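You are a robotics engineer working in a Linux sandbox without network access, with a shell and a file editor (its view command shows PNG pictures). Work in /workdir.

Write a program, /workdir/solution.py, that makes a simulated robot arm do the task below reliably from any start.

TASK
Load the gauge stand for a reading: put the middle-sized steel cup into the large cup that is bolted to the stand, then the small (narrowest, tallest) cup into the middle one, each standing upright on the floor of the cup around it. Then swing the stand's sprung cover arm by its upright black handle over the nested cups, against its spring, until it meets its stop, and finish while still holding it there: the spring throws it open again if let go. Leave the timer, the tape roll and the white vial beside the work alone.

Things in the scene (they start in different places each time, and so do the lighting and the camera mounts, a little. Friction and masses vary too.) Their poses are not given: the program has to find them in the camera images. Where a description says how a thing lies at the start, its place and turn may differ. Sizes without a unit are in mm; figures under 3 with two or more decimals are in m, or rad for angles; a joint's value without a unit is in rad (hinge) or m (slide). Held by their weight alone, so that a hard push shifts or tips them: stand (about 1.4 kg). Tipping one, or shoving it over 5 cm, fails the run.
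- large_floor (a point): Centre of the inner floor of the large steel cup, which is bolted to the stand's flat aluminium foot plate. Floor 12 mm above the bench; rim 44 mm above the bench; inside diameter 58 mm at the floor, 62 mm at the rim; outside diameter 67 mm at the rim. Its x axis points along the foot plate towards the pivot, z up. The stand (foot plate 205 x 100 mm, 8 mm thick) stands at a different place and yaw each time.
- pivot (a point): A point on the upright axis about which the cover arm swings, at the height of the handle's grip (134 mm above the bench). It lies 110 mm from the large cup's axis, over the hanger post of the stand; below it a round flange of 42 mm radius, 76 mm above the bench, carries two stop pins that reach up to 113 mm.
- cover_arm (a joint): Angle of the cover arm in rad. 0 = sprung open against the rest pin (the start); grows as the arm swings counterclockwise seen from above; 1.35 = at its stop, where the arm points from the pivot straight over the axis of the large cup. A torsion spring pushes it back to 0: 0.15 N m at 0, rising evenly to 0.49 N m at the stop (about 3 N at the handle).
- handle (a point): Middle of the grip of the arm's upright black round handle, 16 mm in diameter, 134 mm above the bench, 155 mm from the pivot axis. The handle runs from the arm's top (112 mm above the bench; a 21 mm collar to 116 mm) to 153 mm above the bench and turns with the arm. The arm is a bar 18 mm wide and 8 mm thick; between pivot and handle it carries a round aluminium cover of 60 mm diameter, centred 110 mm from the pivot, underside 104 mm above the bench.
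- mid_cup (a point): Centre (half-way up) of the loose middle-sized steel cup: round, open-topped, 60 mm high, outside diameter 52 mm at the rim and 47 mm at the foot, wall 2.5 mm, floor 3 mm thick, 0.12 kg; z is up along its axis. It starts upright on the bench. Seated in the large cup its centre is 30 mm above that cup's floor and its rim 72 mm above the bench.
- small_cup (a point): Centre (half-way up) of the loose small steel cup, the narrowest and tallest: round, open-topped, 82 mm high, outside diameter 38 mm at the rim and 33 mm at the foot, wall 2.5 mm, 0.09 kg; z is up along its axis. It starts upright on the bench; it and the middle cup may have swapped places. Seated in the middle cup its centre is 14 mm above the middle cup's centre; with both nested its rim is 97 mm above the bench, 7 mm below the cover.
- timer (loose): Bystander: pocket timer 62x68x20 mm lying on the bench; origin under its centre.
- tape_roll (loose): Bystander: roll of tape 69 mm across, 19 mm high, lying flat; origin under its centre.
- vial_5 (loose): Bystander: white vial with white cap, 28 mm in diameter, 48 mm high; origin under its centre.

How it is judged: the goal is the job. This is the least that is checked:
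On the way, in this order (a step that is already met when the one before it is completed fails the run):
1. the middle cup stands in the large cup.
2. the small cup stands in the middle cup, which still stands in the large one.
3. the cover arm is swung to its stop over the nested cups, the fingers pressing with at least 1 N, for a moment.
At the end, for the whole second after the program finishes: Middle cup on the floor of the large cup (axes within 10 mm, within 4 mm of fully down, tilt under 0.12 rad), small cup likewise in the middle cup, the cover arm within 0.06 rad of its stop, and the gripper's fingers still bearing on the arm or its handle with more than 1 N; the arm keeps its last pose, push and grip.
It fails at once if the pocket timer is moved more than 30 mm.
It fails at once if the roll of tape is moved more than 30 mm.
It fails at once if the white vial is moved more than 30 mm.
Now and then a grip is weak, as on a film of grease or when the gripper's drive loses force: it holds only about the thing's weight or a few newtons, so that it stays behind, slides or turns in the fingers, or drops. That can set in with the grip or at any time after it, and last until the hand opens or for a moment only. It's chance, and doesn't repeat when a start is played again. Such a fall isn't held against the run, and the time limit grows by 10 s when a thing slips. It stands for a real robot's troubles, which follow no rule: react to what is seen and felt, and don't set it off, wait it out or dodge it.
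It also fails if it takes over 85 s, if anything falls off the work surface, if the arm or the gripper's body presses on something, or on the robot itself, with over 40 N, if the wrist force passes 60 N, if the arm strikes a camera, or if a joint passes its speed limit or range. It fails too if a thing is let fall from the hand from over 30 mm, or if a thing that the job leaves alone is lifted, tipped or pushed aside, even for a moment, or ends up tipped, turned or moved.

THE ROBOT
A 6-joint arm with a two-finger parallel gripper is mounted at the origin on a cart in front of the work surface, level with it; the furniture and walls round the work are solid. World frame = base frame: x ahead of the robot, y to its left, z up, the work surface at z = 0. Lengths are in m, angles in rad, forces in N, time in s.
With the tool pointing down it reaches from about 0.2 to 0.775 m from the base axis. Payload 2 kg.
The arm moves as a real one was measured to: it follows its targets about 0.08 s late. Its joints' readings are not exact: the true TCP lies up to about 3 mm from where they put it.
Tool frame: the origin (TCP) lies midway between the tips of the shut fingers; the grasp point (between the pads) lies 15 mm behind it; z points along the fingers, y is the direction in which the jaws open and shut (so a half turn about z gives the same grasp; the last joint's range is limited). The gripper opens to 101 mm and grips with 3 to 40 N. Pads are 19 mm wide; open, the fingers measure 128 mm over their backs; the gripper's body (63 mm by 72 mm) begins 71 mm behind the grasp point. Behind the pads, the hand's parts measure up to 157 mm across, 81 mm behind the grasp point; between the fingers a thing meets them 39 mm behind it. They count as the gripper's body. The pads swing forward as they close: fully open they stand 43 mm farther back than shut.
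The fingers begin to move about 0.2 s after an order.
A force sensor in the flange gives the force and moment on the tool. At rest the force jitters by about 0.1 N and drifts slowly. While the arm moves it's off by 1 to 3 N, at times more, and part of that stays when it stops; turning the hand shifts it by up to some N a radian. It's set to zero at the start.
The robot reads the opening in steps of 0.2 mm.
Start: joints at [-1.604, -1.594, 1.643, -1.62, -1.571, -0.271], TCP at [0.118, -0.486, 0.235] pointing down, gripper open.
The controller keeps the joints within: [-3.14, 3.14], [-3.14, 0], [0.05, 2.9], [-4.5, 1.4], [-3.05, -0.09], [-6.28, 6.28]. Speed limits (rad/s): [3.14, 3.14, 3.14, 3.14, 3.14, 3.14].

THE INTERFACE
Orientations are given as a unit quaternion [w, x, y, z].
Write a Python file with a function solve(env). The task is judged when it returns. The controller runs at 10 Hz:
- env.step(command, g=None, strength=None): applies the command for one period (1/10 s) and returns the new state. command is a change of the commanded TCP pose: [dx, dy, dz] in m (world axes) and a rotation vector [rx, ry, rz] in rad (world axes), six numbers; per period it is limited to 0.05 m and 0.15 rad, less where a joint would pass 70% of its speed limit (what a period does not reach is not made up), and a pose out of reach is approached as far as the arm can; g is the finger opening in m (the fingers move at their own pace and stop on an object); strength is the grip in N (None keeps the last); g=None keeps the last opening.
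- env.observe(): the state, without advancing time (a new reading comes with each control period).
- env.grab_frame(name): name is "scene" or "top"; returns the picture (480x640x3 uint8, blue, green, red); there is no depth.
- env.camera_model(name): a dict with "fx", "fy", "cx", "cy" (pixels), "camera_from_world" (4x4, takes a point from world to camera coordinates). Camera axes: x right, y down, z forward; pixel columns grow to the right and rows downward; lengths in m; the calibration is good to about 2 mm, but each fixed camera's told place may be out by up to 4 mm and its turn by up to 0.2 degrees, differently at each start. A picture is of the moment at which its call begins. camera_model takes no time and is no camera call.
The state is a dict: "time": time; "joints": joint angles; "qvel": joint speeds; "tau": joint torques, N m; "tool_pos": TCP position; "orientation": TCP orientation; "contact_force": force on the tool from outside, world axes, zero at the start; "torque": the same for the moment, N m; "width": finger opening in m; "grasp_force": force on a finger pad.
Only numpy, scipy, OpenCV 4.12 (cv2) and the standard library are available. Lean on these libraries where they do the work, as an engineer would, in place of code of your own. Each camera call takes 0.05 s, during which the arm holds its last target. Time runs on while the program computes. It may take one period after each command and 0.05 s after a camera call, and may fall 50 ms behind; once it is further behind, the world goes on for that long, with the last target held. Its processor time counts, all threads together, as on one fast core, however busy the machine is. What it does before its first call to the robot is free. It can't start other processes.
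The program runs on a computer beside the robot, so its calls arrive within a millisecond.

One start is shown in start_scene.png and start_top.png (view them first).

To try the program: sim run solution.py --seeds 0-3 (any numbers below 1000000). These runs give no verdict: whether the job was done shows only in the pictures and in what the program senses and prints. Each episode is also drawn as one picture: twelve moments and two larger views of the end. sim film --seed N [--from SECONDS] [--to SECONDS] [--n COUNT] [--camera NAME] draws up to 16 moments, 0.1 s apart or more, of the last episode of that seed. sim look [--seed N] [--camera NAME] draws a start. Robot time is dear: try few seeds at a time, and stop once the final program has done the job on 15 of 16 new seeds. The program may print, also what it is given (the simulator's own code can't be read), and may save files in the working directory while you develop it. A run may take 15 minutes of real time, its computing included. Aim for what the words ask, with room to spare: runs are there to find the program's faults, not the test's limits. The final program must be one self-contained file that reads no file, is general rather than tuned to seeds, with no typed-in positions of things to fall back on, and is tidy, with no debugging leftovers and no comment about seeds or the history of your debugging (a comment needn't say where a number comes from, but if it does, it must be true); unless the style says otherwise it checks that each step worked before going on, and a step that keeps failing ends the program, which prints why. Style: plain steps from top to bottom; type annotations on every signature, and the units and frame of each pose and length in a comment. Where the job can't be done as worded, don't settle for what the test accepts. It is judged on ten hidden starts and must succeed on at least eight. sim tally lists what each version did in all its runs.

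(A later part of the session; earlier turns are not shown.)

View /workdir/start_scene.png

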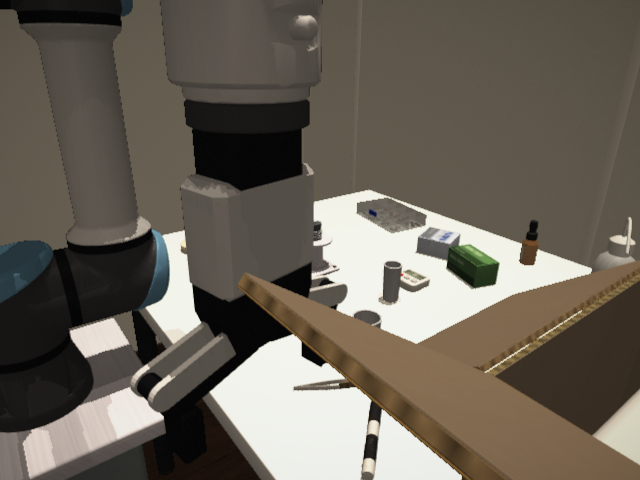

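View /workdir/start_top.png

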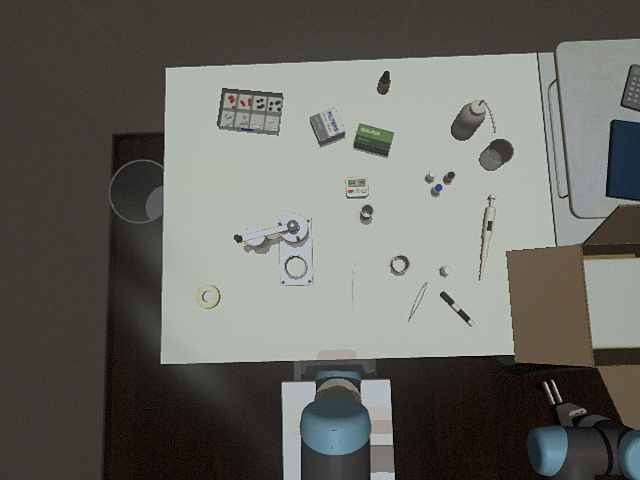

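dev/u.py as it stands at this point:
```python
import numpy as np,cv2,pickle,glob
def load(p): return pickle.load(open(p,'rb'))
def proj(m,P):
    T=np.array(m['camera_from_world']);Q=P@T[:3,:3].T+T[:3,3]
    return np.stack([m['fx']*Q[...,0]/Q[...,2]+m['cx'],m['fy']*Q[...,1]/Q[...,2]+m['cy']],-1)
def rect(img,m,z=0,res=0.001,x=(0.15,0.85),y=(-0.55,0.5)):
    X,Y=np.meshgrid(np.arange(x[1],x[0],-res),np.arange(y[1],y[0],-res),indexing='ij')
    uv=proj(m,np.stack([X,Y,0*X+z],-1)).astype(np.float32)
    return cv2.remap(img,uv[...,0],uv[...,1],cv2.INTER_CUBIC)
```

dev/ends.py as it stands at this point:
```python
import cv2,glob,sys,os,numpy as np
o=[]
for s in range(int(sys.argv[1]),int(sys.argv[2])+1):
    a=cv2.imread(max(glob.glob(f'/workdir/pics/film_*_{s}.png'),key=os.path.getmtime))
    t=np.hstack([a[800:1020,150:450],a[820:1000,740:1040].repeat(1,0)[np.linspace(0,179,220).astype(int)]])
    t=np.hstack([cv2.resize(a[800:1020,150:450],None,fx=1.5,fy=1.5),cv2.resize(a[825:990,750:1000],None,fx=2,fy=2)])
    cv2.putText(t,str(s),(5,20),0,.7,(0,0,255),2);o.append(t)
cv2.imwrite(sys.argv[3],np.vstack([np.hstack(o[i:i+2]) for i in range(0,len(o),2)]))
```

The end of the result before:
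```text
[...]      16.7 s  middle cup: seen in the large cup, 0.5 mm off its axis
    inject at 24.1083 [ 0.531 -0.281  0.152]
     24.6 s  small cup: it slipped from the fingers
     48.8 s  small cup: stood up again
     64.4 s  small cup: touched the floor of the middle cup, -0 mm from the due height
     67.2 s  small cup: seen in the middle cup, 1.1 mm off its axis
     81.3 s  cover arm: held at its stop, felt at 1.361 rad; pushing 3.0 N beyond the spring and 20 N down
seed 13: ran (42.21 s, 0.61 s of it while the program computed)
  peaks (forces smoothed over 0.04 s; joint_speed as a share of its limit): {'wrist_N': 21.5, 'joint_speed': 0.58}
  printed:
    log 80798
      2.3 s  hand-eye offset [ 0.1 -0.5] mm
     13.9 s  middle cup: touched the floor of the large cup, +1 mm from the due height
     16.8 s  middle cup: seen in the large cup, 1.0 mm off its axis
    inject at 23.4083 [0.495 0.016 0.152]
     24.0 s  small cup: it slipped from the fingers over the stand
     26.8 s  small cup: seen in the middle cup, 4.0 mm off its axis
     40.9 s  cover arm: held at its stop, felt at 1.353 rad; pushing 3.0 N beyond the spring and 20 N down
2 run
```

```bash
cd /workdir/dev; python3 - <<'E'
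from u import *
d=load('../data/runs/d72136.pkl')
for s in d['st']:
    if abs(np.array(s['qvel'])).max()>1.95: print(round(s['time'],1),np.round(s['tool_pos'],3),np.round(s['qvel'],2),round(s['width'],3))
print(np.min([s['joints'] for s in d['st']],0),np.max([s['joints'] for s in d['st']],0))
a=cv2.imread(sorted(glob.glob('../pics/film_*_13.png'))[-1]);cv2.imwrite('../pics/a.png',cv2.resize(a[825:990,750:1000],None,fx=4,fy=4))
E
```

View /workdir/pics/a.png

```text
50.6 [ 0.26  -0.055  0.199] [-1.92 -0.86  0.09 -0.2   1.03 -2.13] 0.062
50.7 [ 0.252 -0.075  0.203] [-2.15 -0.61 -0.07  0.1   1.15 -2.17] 0.062
50.8 [ 0.245 -0.095  0.206] [-2.2  -0.29 -0.22  0.37  1.14 -2.11] 0.062
50.9 [ 0.238 -0.116  0.209] [-2.05  0.05 -0.35  0.55  0.99 -1.93] 0.062
[-1.604304 -2.301924  1.266288 -2.240196 -2.332476 -0.271296] [ 0.329652 -1.10652   2.569116 -1.101684 -1.073988  3.071976]
```

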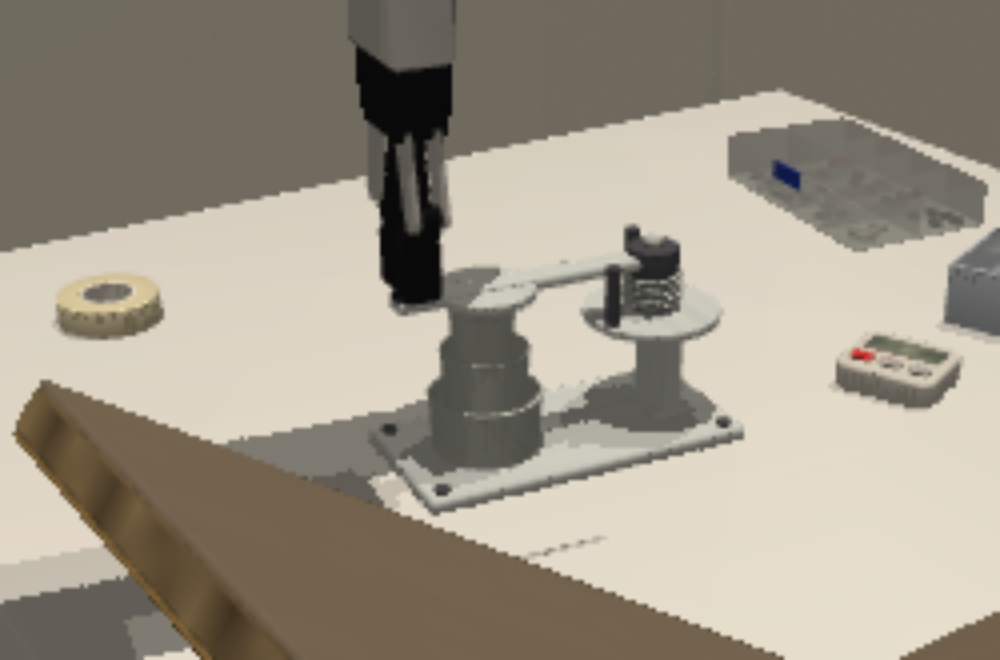

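```bash
cd /workdir; sim run solution.py --seeds 200-215 | grep -v -e drawn -e printed -e hand-eye | cut -c1-130 | sed 's/(forces smoothed.*limit)//'; python3 dev/ends.py 200 207 pics/e0.png; python3 dev/ends.py 208 215 pics/e1.png
```

View /workdir/pics/e0.png

View /workdir/pics/e1.png

```text
seed 200: ran (46.8 s, 0.6 s of it while the program computed)
  peaks : {'wrist_N': 21.92, 'joint_speed': 0.54}
     13.2 s  middle cup: touched the floor of the large cup, +1 mm from the due height
     15.9 s  middle cup: seen in the large cup, 0.5 mm off its axis
     28.5 s  small cup: touched the floor of the middle cup, +0 mm from the due height
     31.2 s  small cup: seen in the middle cup, 0.0 mm off its axis
     45.5 s  cover arm: held at its stop, felt at 1.349 rad; pushing 3.0 N beyond the spring and 21 N down
seed 201: ran (49.43 s, 0.53 s of it while the program computed)
  peaks : {'wrist_N': 21.95, 'joint_speed': 0.55}
     14.3 s  middle cup: touched the floor of the large cup, +0 mm from the due height
     17.4 s  middle cup: seen in the large cup, 0.5 mm off its axis
     30.6 s  small cup: touched the floor of the middle cup, +0 mm from the due height
     33.6 s  small cup: seen in the middle cup, 0.7 mm off its axis
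     48.1 s  cover arm: held at its stop, felt at 1.357 rad; pushing 3.6 N beyond the spring and 20 N down
seed 202: ran (51.57 s, 0.57 s of it while the program computed)
  peaks : {'wrist_N': 22.2, 'joint_speed': 0.51}
     16.6 s  middle cup: touched the floor of the large cup, +1 mm from the due height
     19.6 s  middle cup: seen in the large cup, 1.1 mm off its axis
     33.0 s  small cup: touched the floor of the middle cup, +0 mm from the due height
     35.9 s  small cup: seen in the middle cup, 0.5 mm off its axis
     50.3 s  cover arm: held at its stop, felt at 1.349 rad; pushing 4.4 N beyond the spring and 20 N down
seed 203: ran (47.65 s, 0.55 s of it while the program computed)
  peaks : {'wrist_N': 21.81, 'joint_speed': 0.53}
     13.8 s  middle cup: touched the floor of the large cup, +0 mm from the due height
     16.8 s  middle cup: seen in the large cup, 0.5 mm off its axis
     28.9 s  small cup: touched the floor of the middle cup, +0 mm from the due height
     31.8 s  small cup: seen in the middle cup, 0.5 mm off its axis
     46.4 s  cover arm: held at its stop, felt at 1.349 rad; pushing 2.2 N beyond the spring and 20 N down
seed 204: ran (47.43 s, 0.53 s of it while the program computed)
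  peaks : {'wrist_N': 21.92, 'joint_speed': 0.56}
     13.1 s  middle cup: touched the floor of the large cup, +1 mm from the due height
     15.9 s  middle cup: seen in the large cup, 1.1 mm off its axis
     29.4 s  small cup: touched the floor of the middle cup, +1 mm from the due height
     32.1 s  small cup: seen in the middle cup, 1.0 mm off its axis
     46.1 s  cover arm: held at its stop, felt at 1.353 rad; pushing 3.6 N beyond the spring and 20 N down
seed 205: ran (49.96 s, 0.56 s of it while the program computed)
  peaks : {'wrist_N': 21.54, 'joint_speed': 0.61}
     15.0 s  middle cup: touched the floor of the large cup, +1 mm from the due height
     18.0 s  middle cup: seen in the large cup, 1.8 mm off its axis
     31.5 s  small cup: touched the floor of the middle cup, +0 mm from the due height
     34.4 s  small cup: seen in the middle cup, 0.5 mm off its axis
     48.7 s  cover arm: held at its stop, felt at 1.361 rad; pushing 4.1 N beyond the spring and 20 N down
seed 206: ran (46.83 s, 0.53 s of it while the program computed)
  peaks : {'wrist_N': 21.8, 'joint_speed': 0.6}
     14.2 s  middle cup: touched the floor of the large cup, +1 mm from the due height
     17.1 s  middle cup: seen in the large cup, 1.1 mm off its axis
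     28.6 s  small cup: touched the floor of the middle cup, +0 mm from the due height
     31.4 s  small cup: seen in the middle cup, 0.0 mm off its axis
     45.5 s  cover arm: held at its stop, felt at 1.349 rad; pushing 2.2 N beyond the spring and 20 N down
seed 207: ran (47.34 s, 0.54 s of it while the program computed)
  peaks : {'wrist_N': 21.52, 'joint_speed': 0.58}
     13.4 s  middle cup: touched the floor of the large cup, +1 mm from the due height
     16.3 s  middle cup: seen in the large cup, 0.7 mm off its axis
     28.3 s  small cup: touched the floor of the middle cup, +0 mm from the due height
     31.1 s  small cup: seen in the middle cup, 0.7 mm off its axis
     46.0 s  cover arm: held at its stop, felt at 1.353 rad; pushing 2.6 N beyond the spring and 20 N down
seed 208: ran (45.78 s, 0.48 s of it while the program computed)
  peaks : {'wrist_N': 21.95, 'joint_speed': 0.57}
     13.5 s  middle cup: touched the floor of the large cup, +3 mm from the due height
     16.5 s  middle cup: seen in the large cup, 1.1 mm off its axis
     27.8 s  small cup: touched the floor of the middle cup, +0 mm from the due height
     30.7 s  small cup: seen in the middle cup, 0.0 mm off its axis
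     44.5 s  cover arm: held at its stop, felt at 1.353 rad; pushing 2.5 N beyond the spring and 20 N down
seed 209: ran (46.81 s, 0.51 s of it while the program computed)
  peaks : {'wrist_N': 21.4, 'joint_speed': 0.49}
     14.8 s  middle cup: touched the floor of the large cup, +1 mm from the due height
     17.7 s  middle cup: seen in the large cup, 1.1 mm off its axis
     28.9 s  small cup: touched the floor of the middle cup, +0 mm from the due height
     31.7 s  small cup: seen in the middle cup, 0.0 mm off its axis
     45.5 s  cover arm: held at its stop, felt at 1.361 rad; pushing 3.1 N beyond the spring and 20 N down
seed 210: ran (46.86 s, 0.56 s of it while the program computed)
  peaks : {'wrist_N': 21.51, 'joint_speed': 0.49}
     14.8 s  middle cup: touched the floor of the large cup, +1 mm from the due height
     17.6 s  middle cup: seen in the large cup, 0.7 mm off its axis
     29.6 s  small cup: touched the floor of the middle cup, +0 mm from the due height
     32.3 s  small cup: seen in the middle cup, 0.0 mm off its axis
     45.6 s  cover arm: held at its stop, felt at 1.349 rad; pushing 2.9 N beyond the spring and 20 N down
seed 211: ran (48.37 s, 0.57 s of it while the program computed)
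  peaks : {'wrist_N': 21.65, 'joint_speed': 0.67}
     13.4 s  middle cup: touched the floor of the large cup, +0 mm from the due height
     16.5 s  middle cup: seen in the large cup, 1.1 mm off its axis
     29.7 s  small cup: touched the floor of the middle cup, +0 mm from the due height
     32.7 s  small cup: seen in the middle cup, 1.6 mm off its axis
     47.1 s  cover arm: held at its stop, felt at 1.353 rad; pushing 2.7 N beyond the spring and 20 N down
seed 212: ran (47.23 s, 0.53 s of it while the program computed)
  peaks : {'wrist_N': 22.82, 'joint_speed': 0.52}
     14.2 s  middle cup: touched the floor of the large cup, +1 mm from the due height
     17.0 s  middle cup: seen in the large cup, 1.0 mm off its axis
     28.7 s  small cup: touched the floor of the middle cup, +0 mm from the due height
     31.4 s  small cup: seen in the middle cup, 1.1 mm off its axis
     45.9 s  cover arm: held at its stop, felt at 1.349 rad; pushing 2.6 N beyond the spring and 20 N down
seed 213: ran (48.44 s, 0.54 s of it while the program computed)
  peaks : {'wrist_N': 21.92, 'joint_speed': 0.62}
     14.1 s  middle cup: touched the floor of the large cup, +1 mm from the due height
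     17.0 s  middle cup: seen in the large cup, 0.0 mm off its axis
     30.1 s  small cup: touched the floor of the middle cup, +1 mm from the due height
     32.9 s  small cup: seen in the middle cup, 1.1 mm off its axis
     47.1 s  cover arm: held at its stop, felt at 1.353 rad; pushing 3.6 N beyond the spring and 20 N down
seed 214: ran (46.23 s, 0.53 s of it while the program computed)
  peaks : {'wrist_N': 22.8, 'joint_speed': 0.59}
     12.9 s  middle cup: touched the floor of the large cup, +4 mm from the due height
     15.9 s  middle cup: seen in the large cup, 1.4 mm off its axis
     27.4 s  small cup: touched the floor of the middle cup, -0 mm from the due height
     30.3 s  small cup: seen in the middle cup, 1.0 mm off its axis
     44.9 s  cover arm: held at its stop, felt at 1.349 rad; pushing 3.3 N beyond the spring and 21 N down
seed 215: ran (49.22 s, 0.52 s of it while the program computed)
  peaks : {'wrist_N': 23.47, 'joint_speed': 0.59}
     13.8 s  middle cup: touched the floor of the large cup, +1 mm from the due height
     16.6 s  middle cup: seen in the large cup, 1.1 mm off its axis
     32.1 s  small cup: touched the floor of the middle cup, +0 mm from the due height
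     34.8 s  small cup: seen in the middle cup, 1.4 mm off its axis
     47.9 s  cover arm: held at its stop, felt at 1.349 rad; pushing 3.2 N beyond the spring and 20 N down
16 run
```

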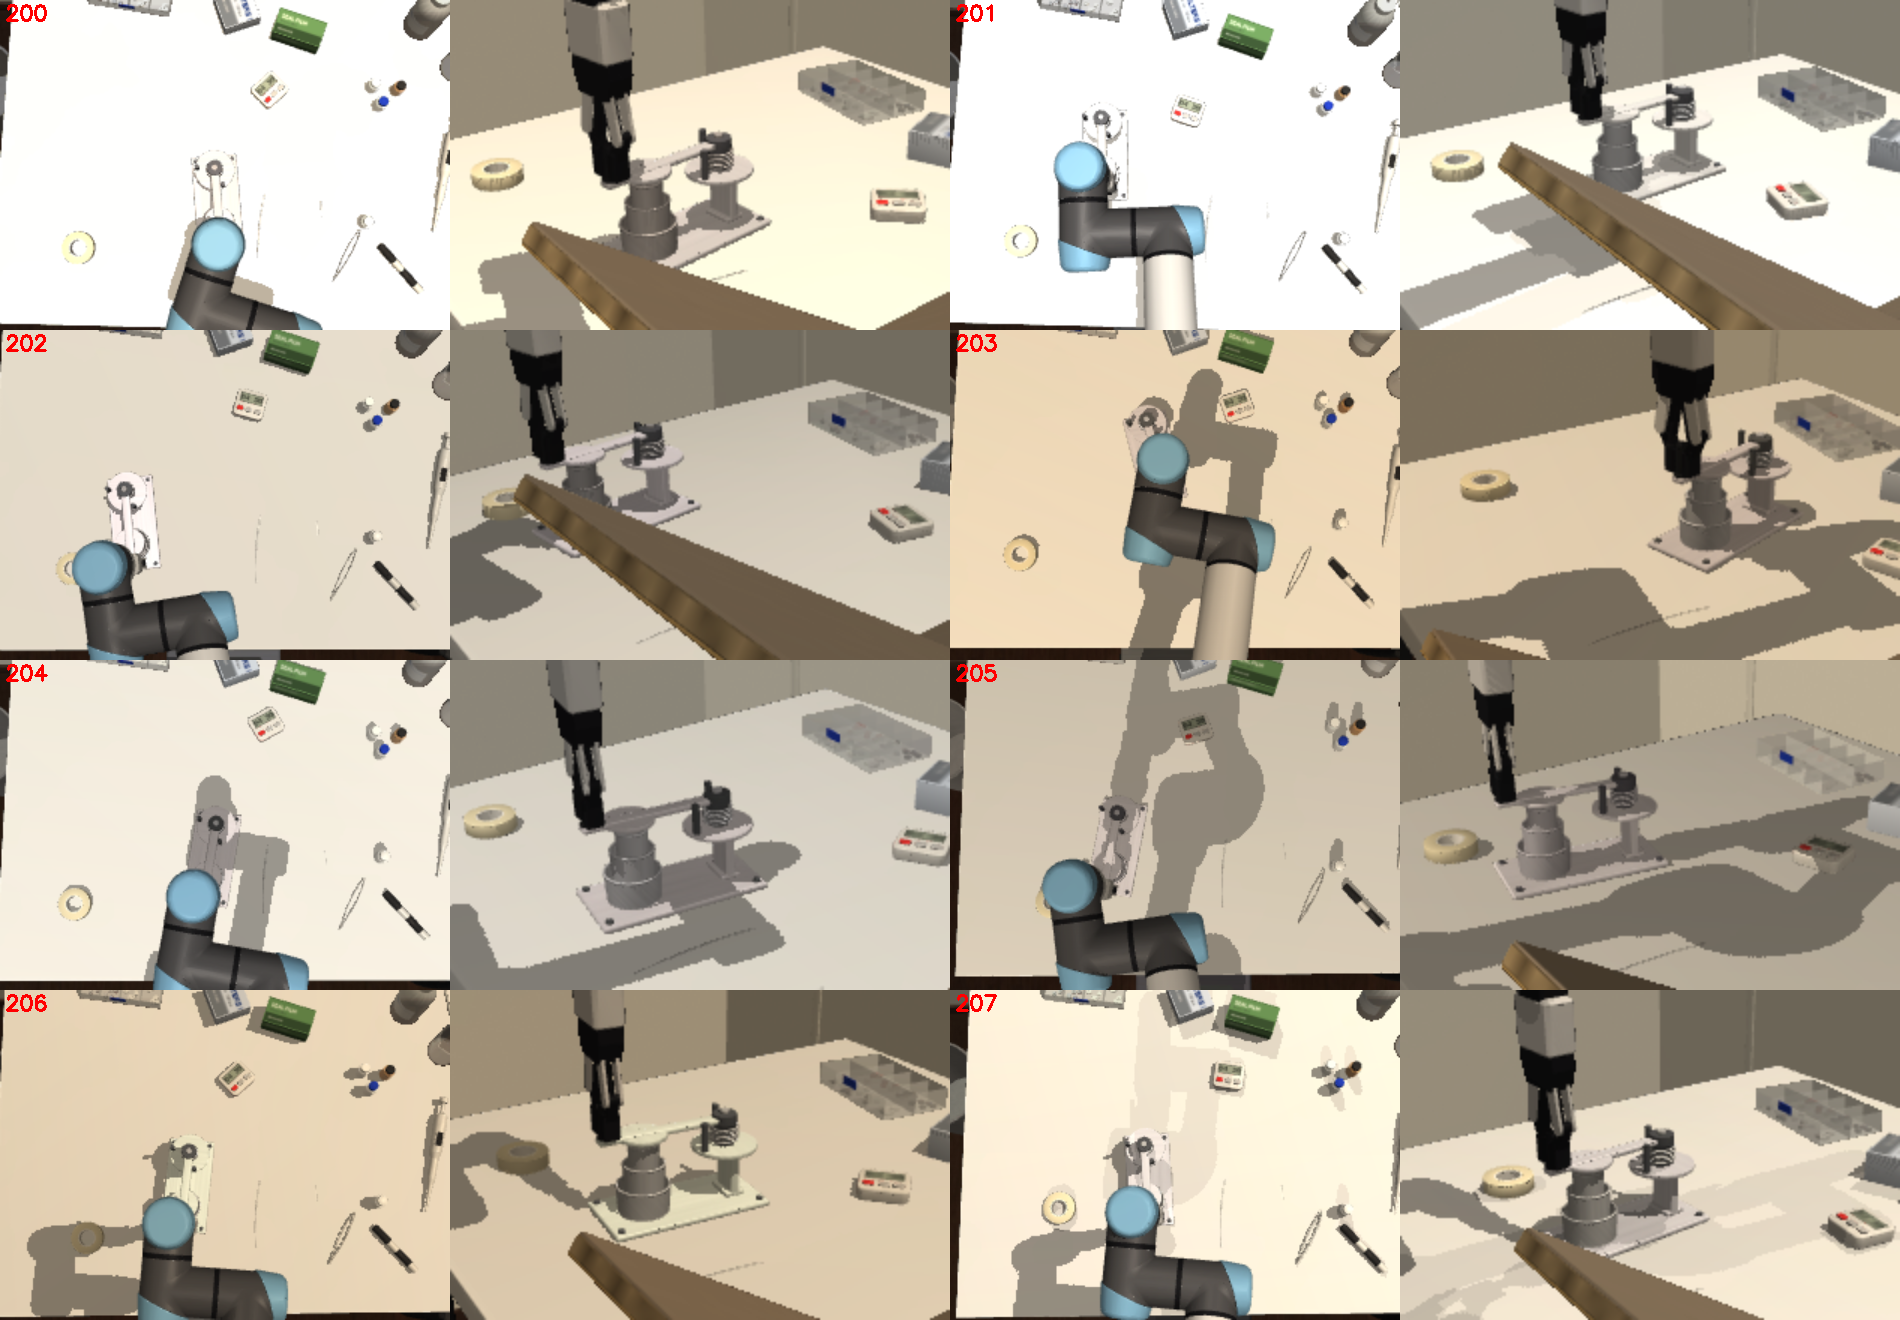

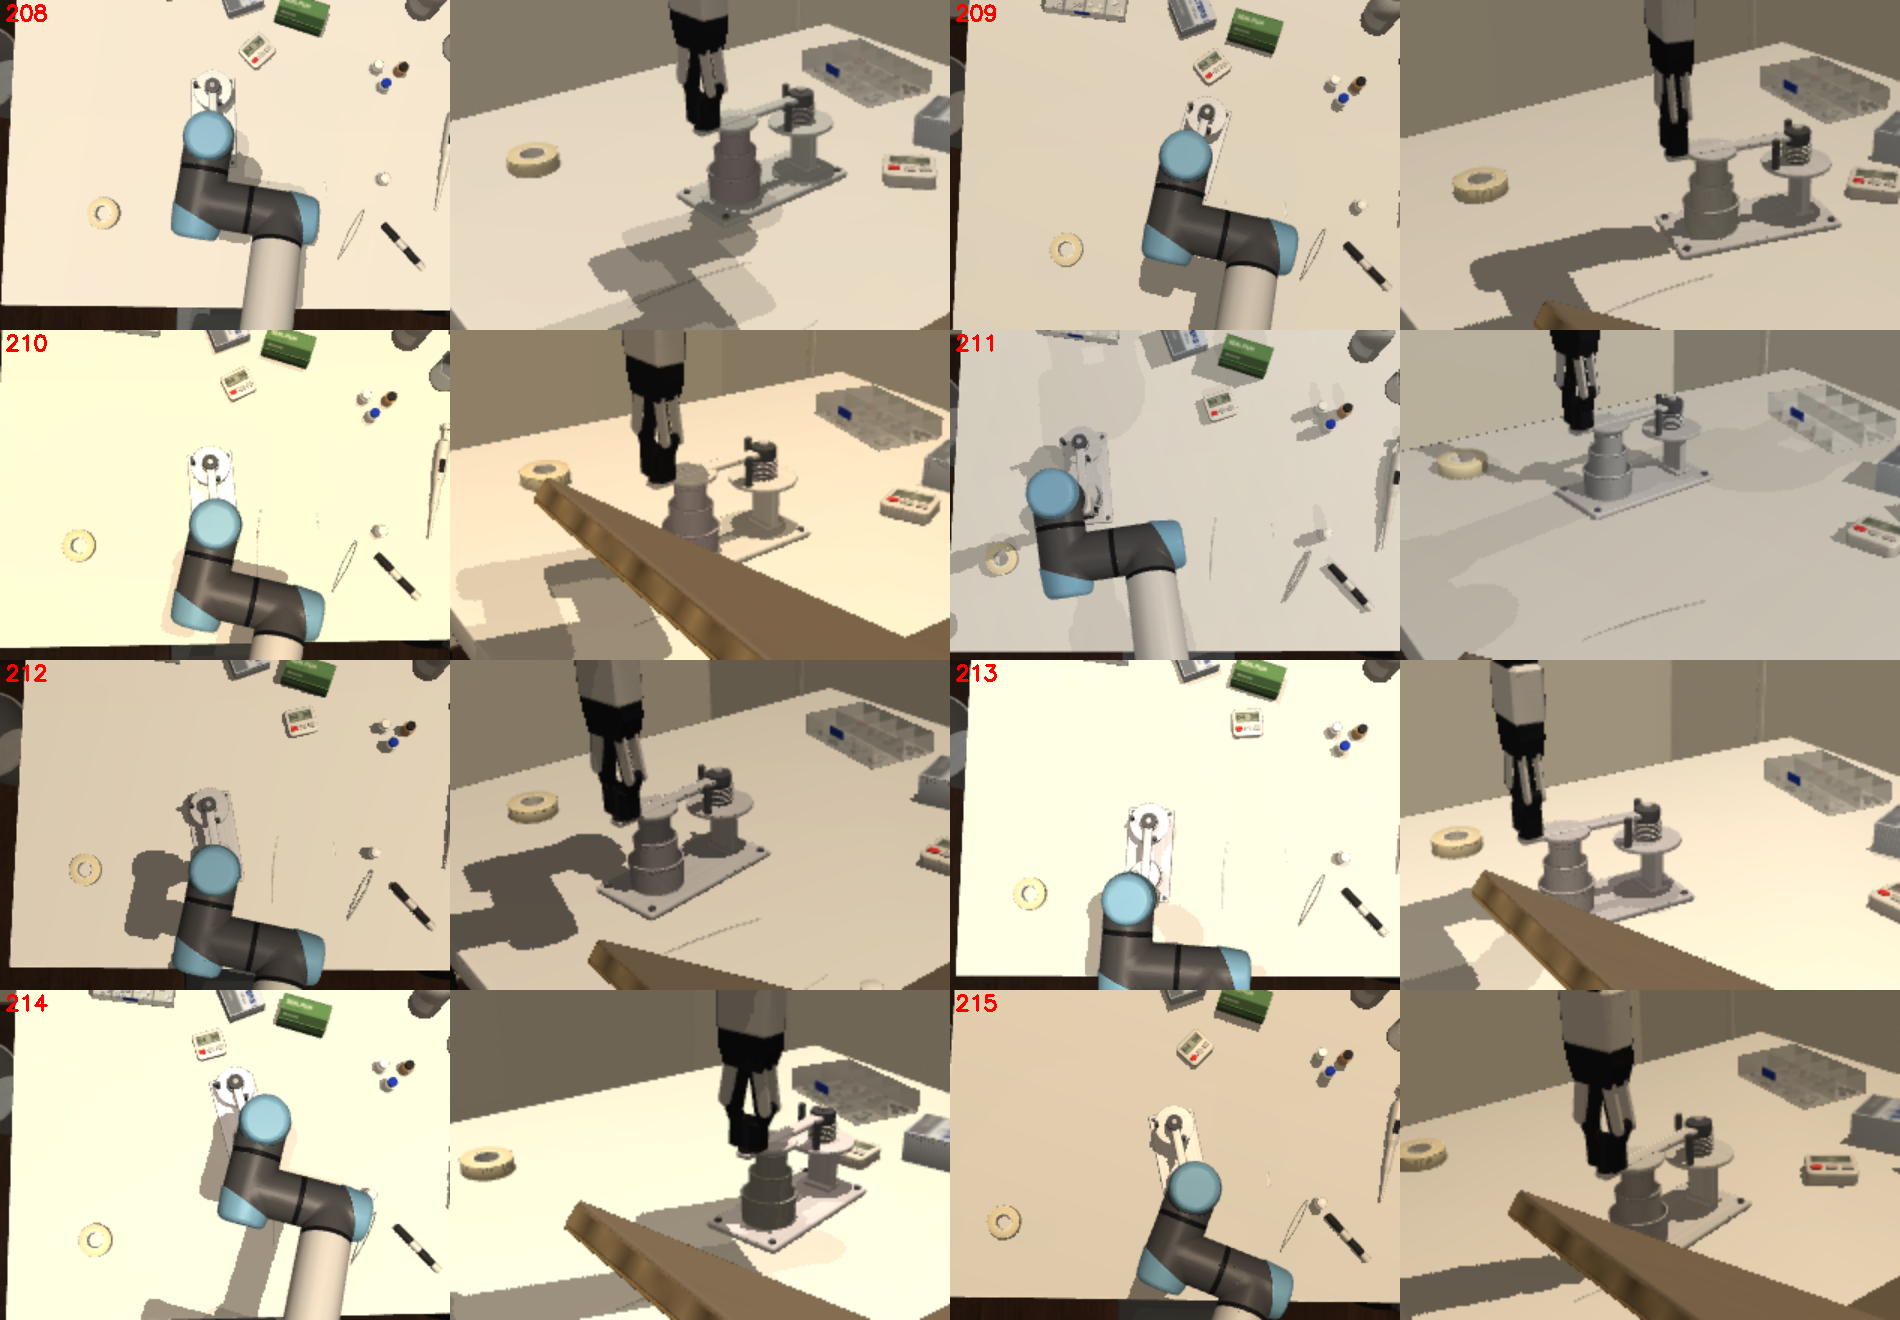

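```bash
cd /workdir; sim tally | tail -25 | cut -c1-200; grep -n -i -e 'print(' -e seed -e 'open(' solution.py; wc -l solution.py; python3 - <<'E'
import ast
t=ast.parse(open('solution.py').read())
print([f.name for f in ast.walk(t) if isinstance(f,ast.FunctionDef) and (f.returns is None or any(a.annotation is None and a.arg!='self' for a in f.args.args))])
E
```

```text
versions 1-1: 2 runs
version 2, dev/cap.py: 2 runs, on seeds 0-1; peak wrist force 1 N, highest fall 0 mm, largest shift of a thing to be left alone 0 mm
version 3, dev/snap.py: 101 runs, on seeds 0-99,110; peak wrist force 0 N, highest fall 0 mm, largest shift of a thing to be left alone 0 mm
version 4, dev/fing.py: 2 runs, on seeds 20-21; peak wrist force 1 N, highest fall 0 mm, largest shift of a thing to be left alone 0 mm
version 5, dev/log.py: 11 runs, on seeds 0-8; peak wrist force 34 N, highest fall 0 mm, largest shift of a thing to be left alone 0 mm
version 6, dev/sw.py: 2 runs, on seeds 0-1; peak wrist force 4 N, highest fall 0 mm, largest shift of a thing to be left alone 0 mm
version 7, dev/sw.py: 2 runs, on seeds 0-1; peak wrist force 17 N, highest fall 0 mm, largest shift of a thing to be left alone 0 mm
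version 8, dev/drop.py: 4 runs, on seeds 9-12; peak wrist force 16 N, highest fall 69 mm, largest shift of a thing to be left alone 0 mm
version 9, dev/drop.py: 3 runs, on seeds 10-12; peak wrist force 36 N, highest fall 60 mm, largest shift of a thing to be left alone 0 mm
version 10, dev/weak.py: 2 runs, on seeds 0-1; peak wrist force 28 N, highest fall 0 mm, largest shift of a thing to be left alone 0 mm
version 11, solution.py: 16 runs, on seeds 100-115; peak wrist force 49 N, highest fall 0 mm, largest shift of a thing to be left alone 0 mm
version 12, solution.py as it stands: 17 runs, on seeds 110,200-215; peak wrist force 24 N, highest fall 0 mm, largest shift of a thing to be left alone 0 mm
version 13, dev/drop.py: 2 runs, on seeds 11,13; peak wrist force 22 N, highest fall 59 mm, largest shift of a thing to be left alone 0 mm
397:        print(f"{self.state['time']:5.1f} s  {text}")
805 solution.py
[]
```

```bash
cd /workdir; grep -n -E '^(def|class) ' solution.py | cut -c1-70 | paste - - 
```

```text
18:class StepFailed(Exception):	22:class Mishap(Exception):
27:class Cup:	74:def unit(angle: float) -> Array:
79:def heading(vector: Array) -> float:	86:class View:
123:def mask(depth: Array) -> Array:	128:def cone_depth(top: Array, bottom: Array, top_radius: float, botto
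136:def cup_model(cup: Cup, base: float) -> Model:	148:def lying_model(cup: Cup, mouth: float) -> Model:
165:def handle_model(rays: Rays) -> tuple[Array, list[Array]]:	172:def edges(images: Array) -> Array:
179:def match(view: View, model: Model, xy: Array, z: float, reach: fl	204:def strongest_peaks(score: Array, count: int) -> Array:
210:def rim_candidates(view: View, cup: Cup, base: float) -> Array:	225:class Stand:
243:def best_match(view: View, model: Model, candidates: Iterable[Arra	248:def find_on_stand(view: View, cup: Cup) -> Array:
257:def find_stand(view: View, cup_xy: Array) -> Stand:	271:def find_upright(view: View, cup: Cup, stand: Stand) -> Array | No
279:def find_nested(view: View, cup: Cup, near: Array) -> Array | None	285:def lying_candidates(view: View, cup: Cup) -> list[tuple[Array, fl
312:def fit_lying(view: View, cup: Cup, xy: Array, directions: Array) 	318:def find_lying(view: View, cup: Cup) -> tuple[Array, float] | None
327:def find_fingertips(view: View, tcp: Array, rotation: Rotation) ->	351:def tool_rotation(jaw: float, tilt: float) -> Rotation:
359:def wrapped_jaw(jaw: float) -> float:	364:def tip_setback(opening: float) -> float:
370:class Robot:	497:def clearance(start: Array, end: Array, obstacles: list[Disc]) -> 
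503:def stand_obstacles(stand: Stand) -> list[Disc]:	509:def choose_jaw(xy: Array, obstacles: list[Disc]) -> float:
518:def choose_route(start: Array, end: Array, obstacles: list[Disc]) 	531:def calibrate(robot: Robot) -> None:
544:def grip(robot: Robot, cup: Cup) -> None:	559:def pick(robot: Robot, cup: Cup, xy: Array, top: float, z: float, 
572:def carry(robot: Robot, cup: Cup, target: Array, jaw: float | None	578:def carry_along(robot: Robot, cup: Cup, route: list[Array], z: flo
584:def transfer(robot: Robot, cup: Cup, xy: Array, outer: Cup, outer_	602:def stand_up(robot: Robot, cup: Cup, xy: Array, mouth: float, obst
638:def find_fallen(robot: Robot, view: View, cup: Cup) -> tuple[Array	653:def nest(robot: Robot, view: View, cup: Cup, outer: Cup, outer_xy:
680:class HandleGrip:	776:def close_cover(robot: Robot, view: View, large_xy: Array, small_x
792:def solve(env: Any) -> None:
```

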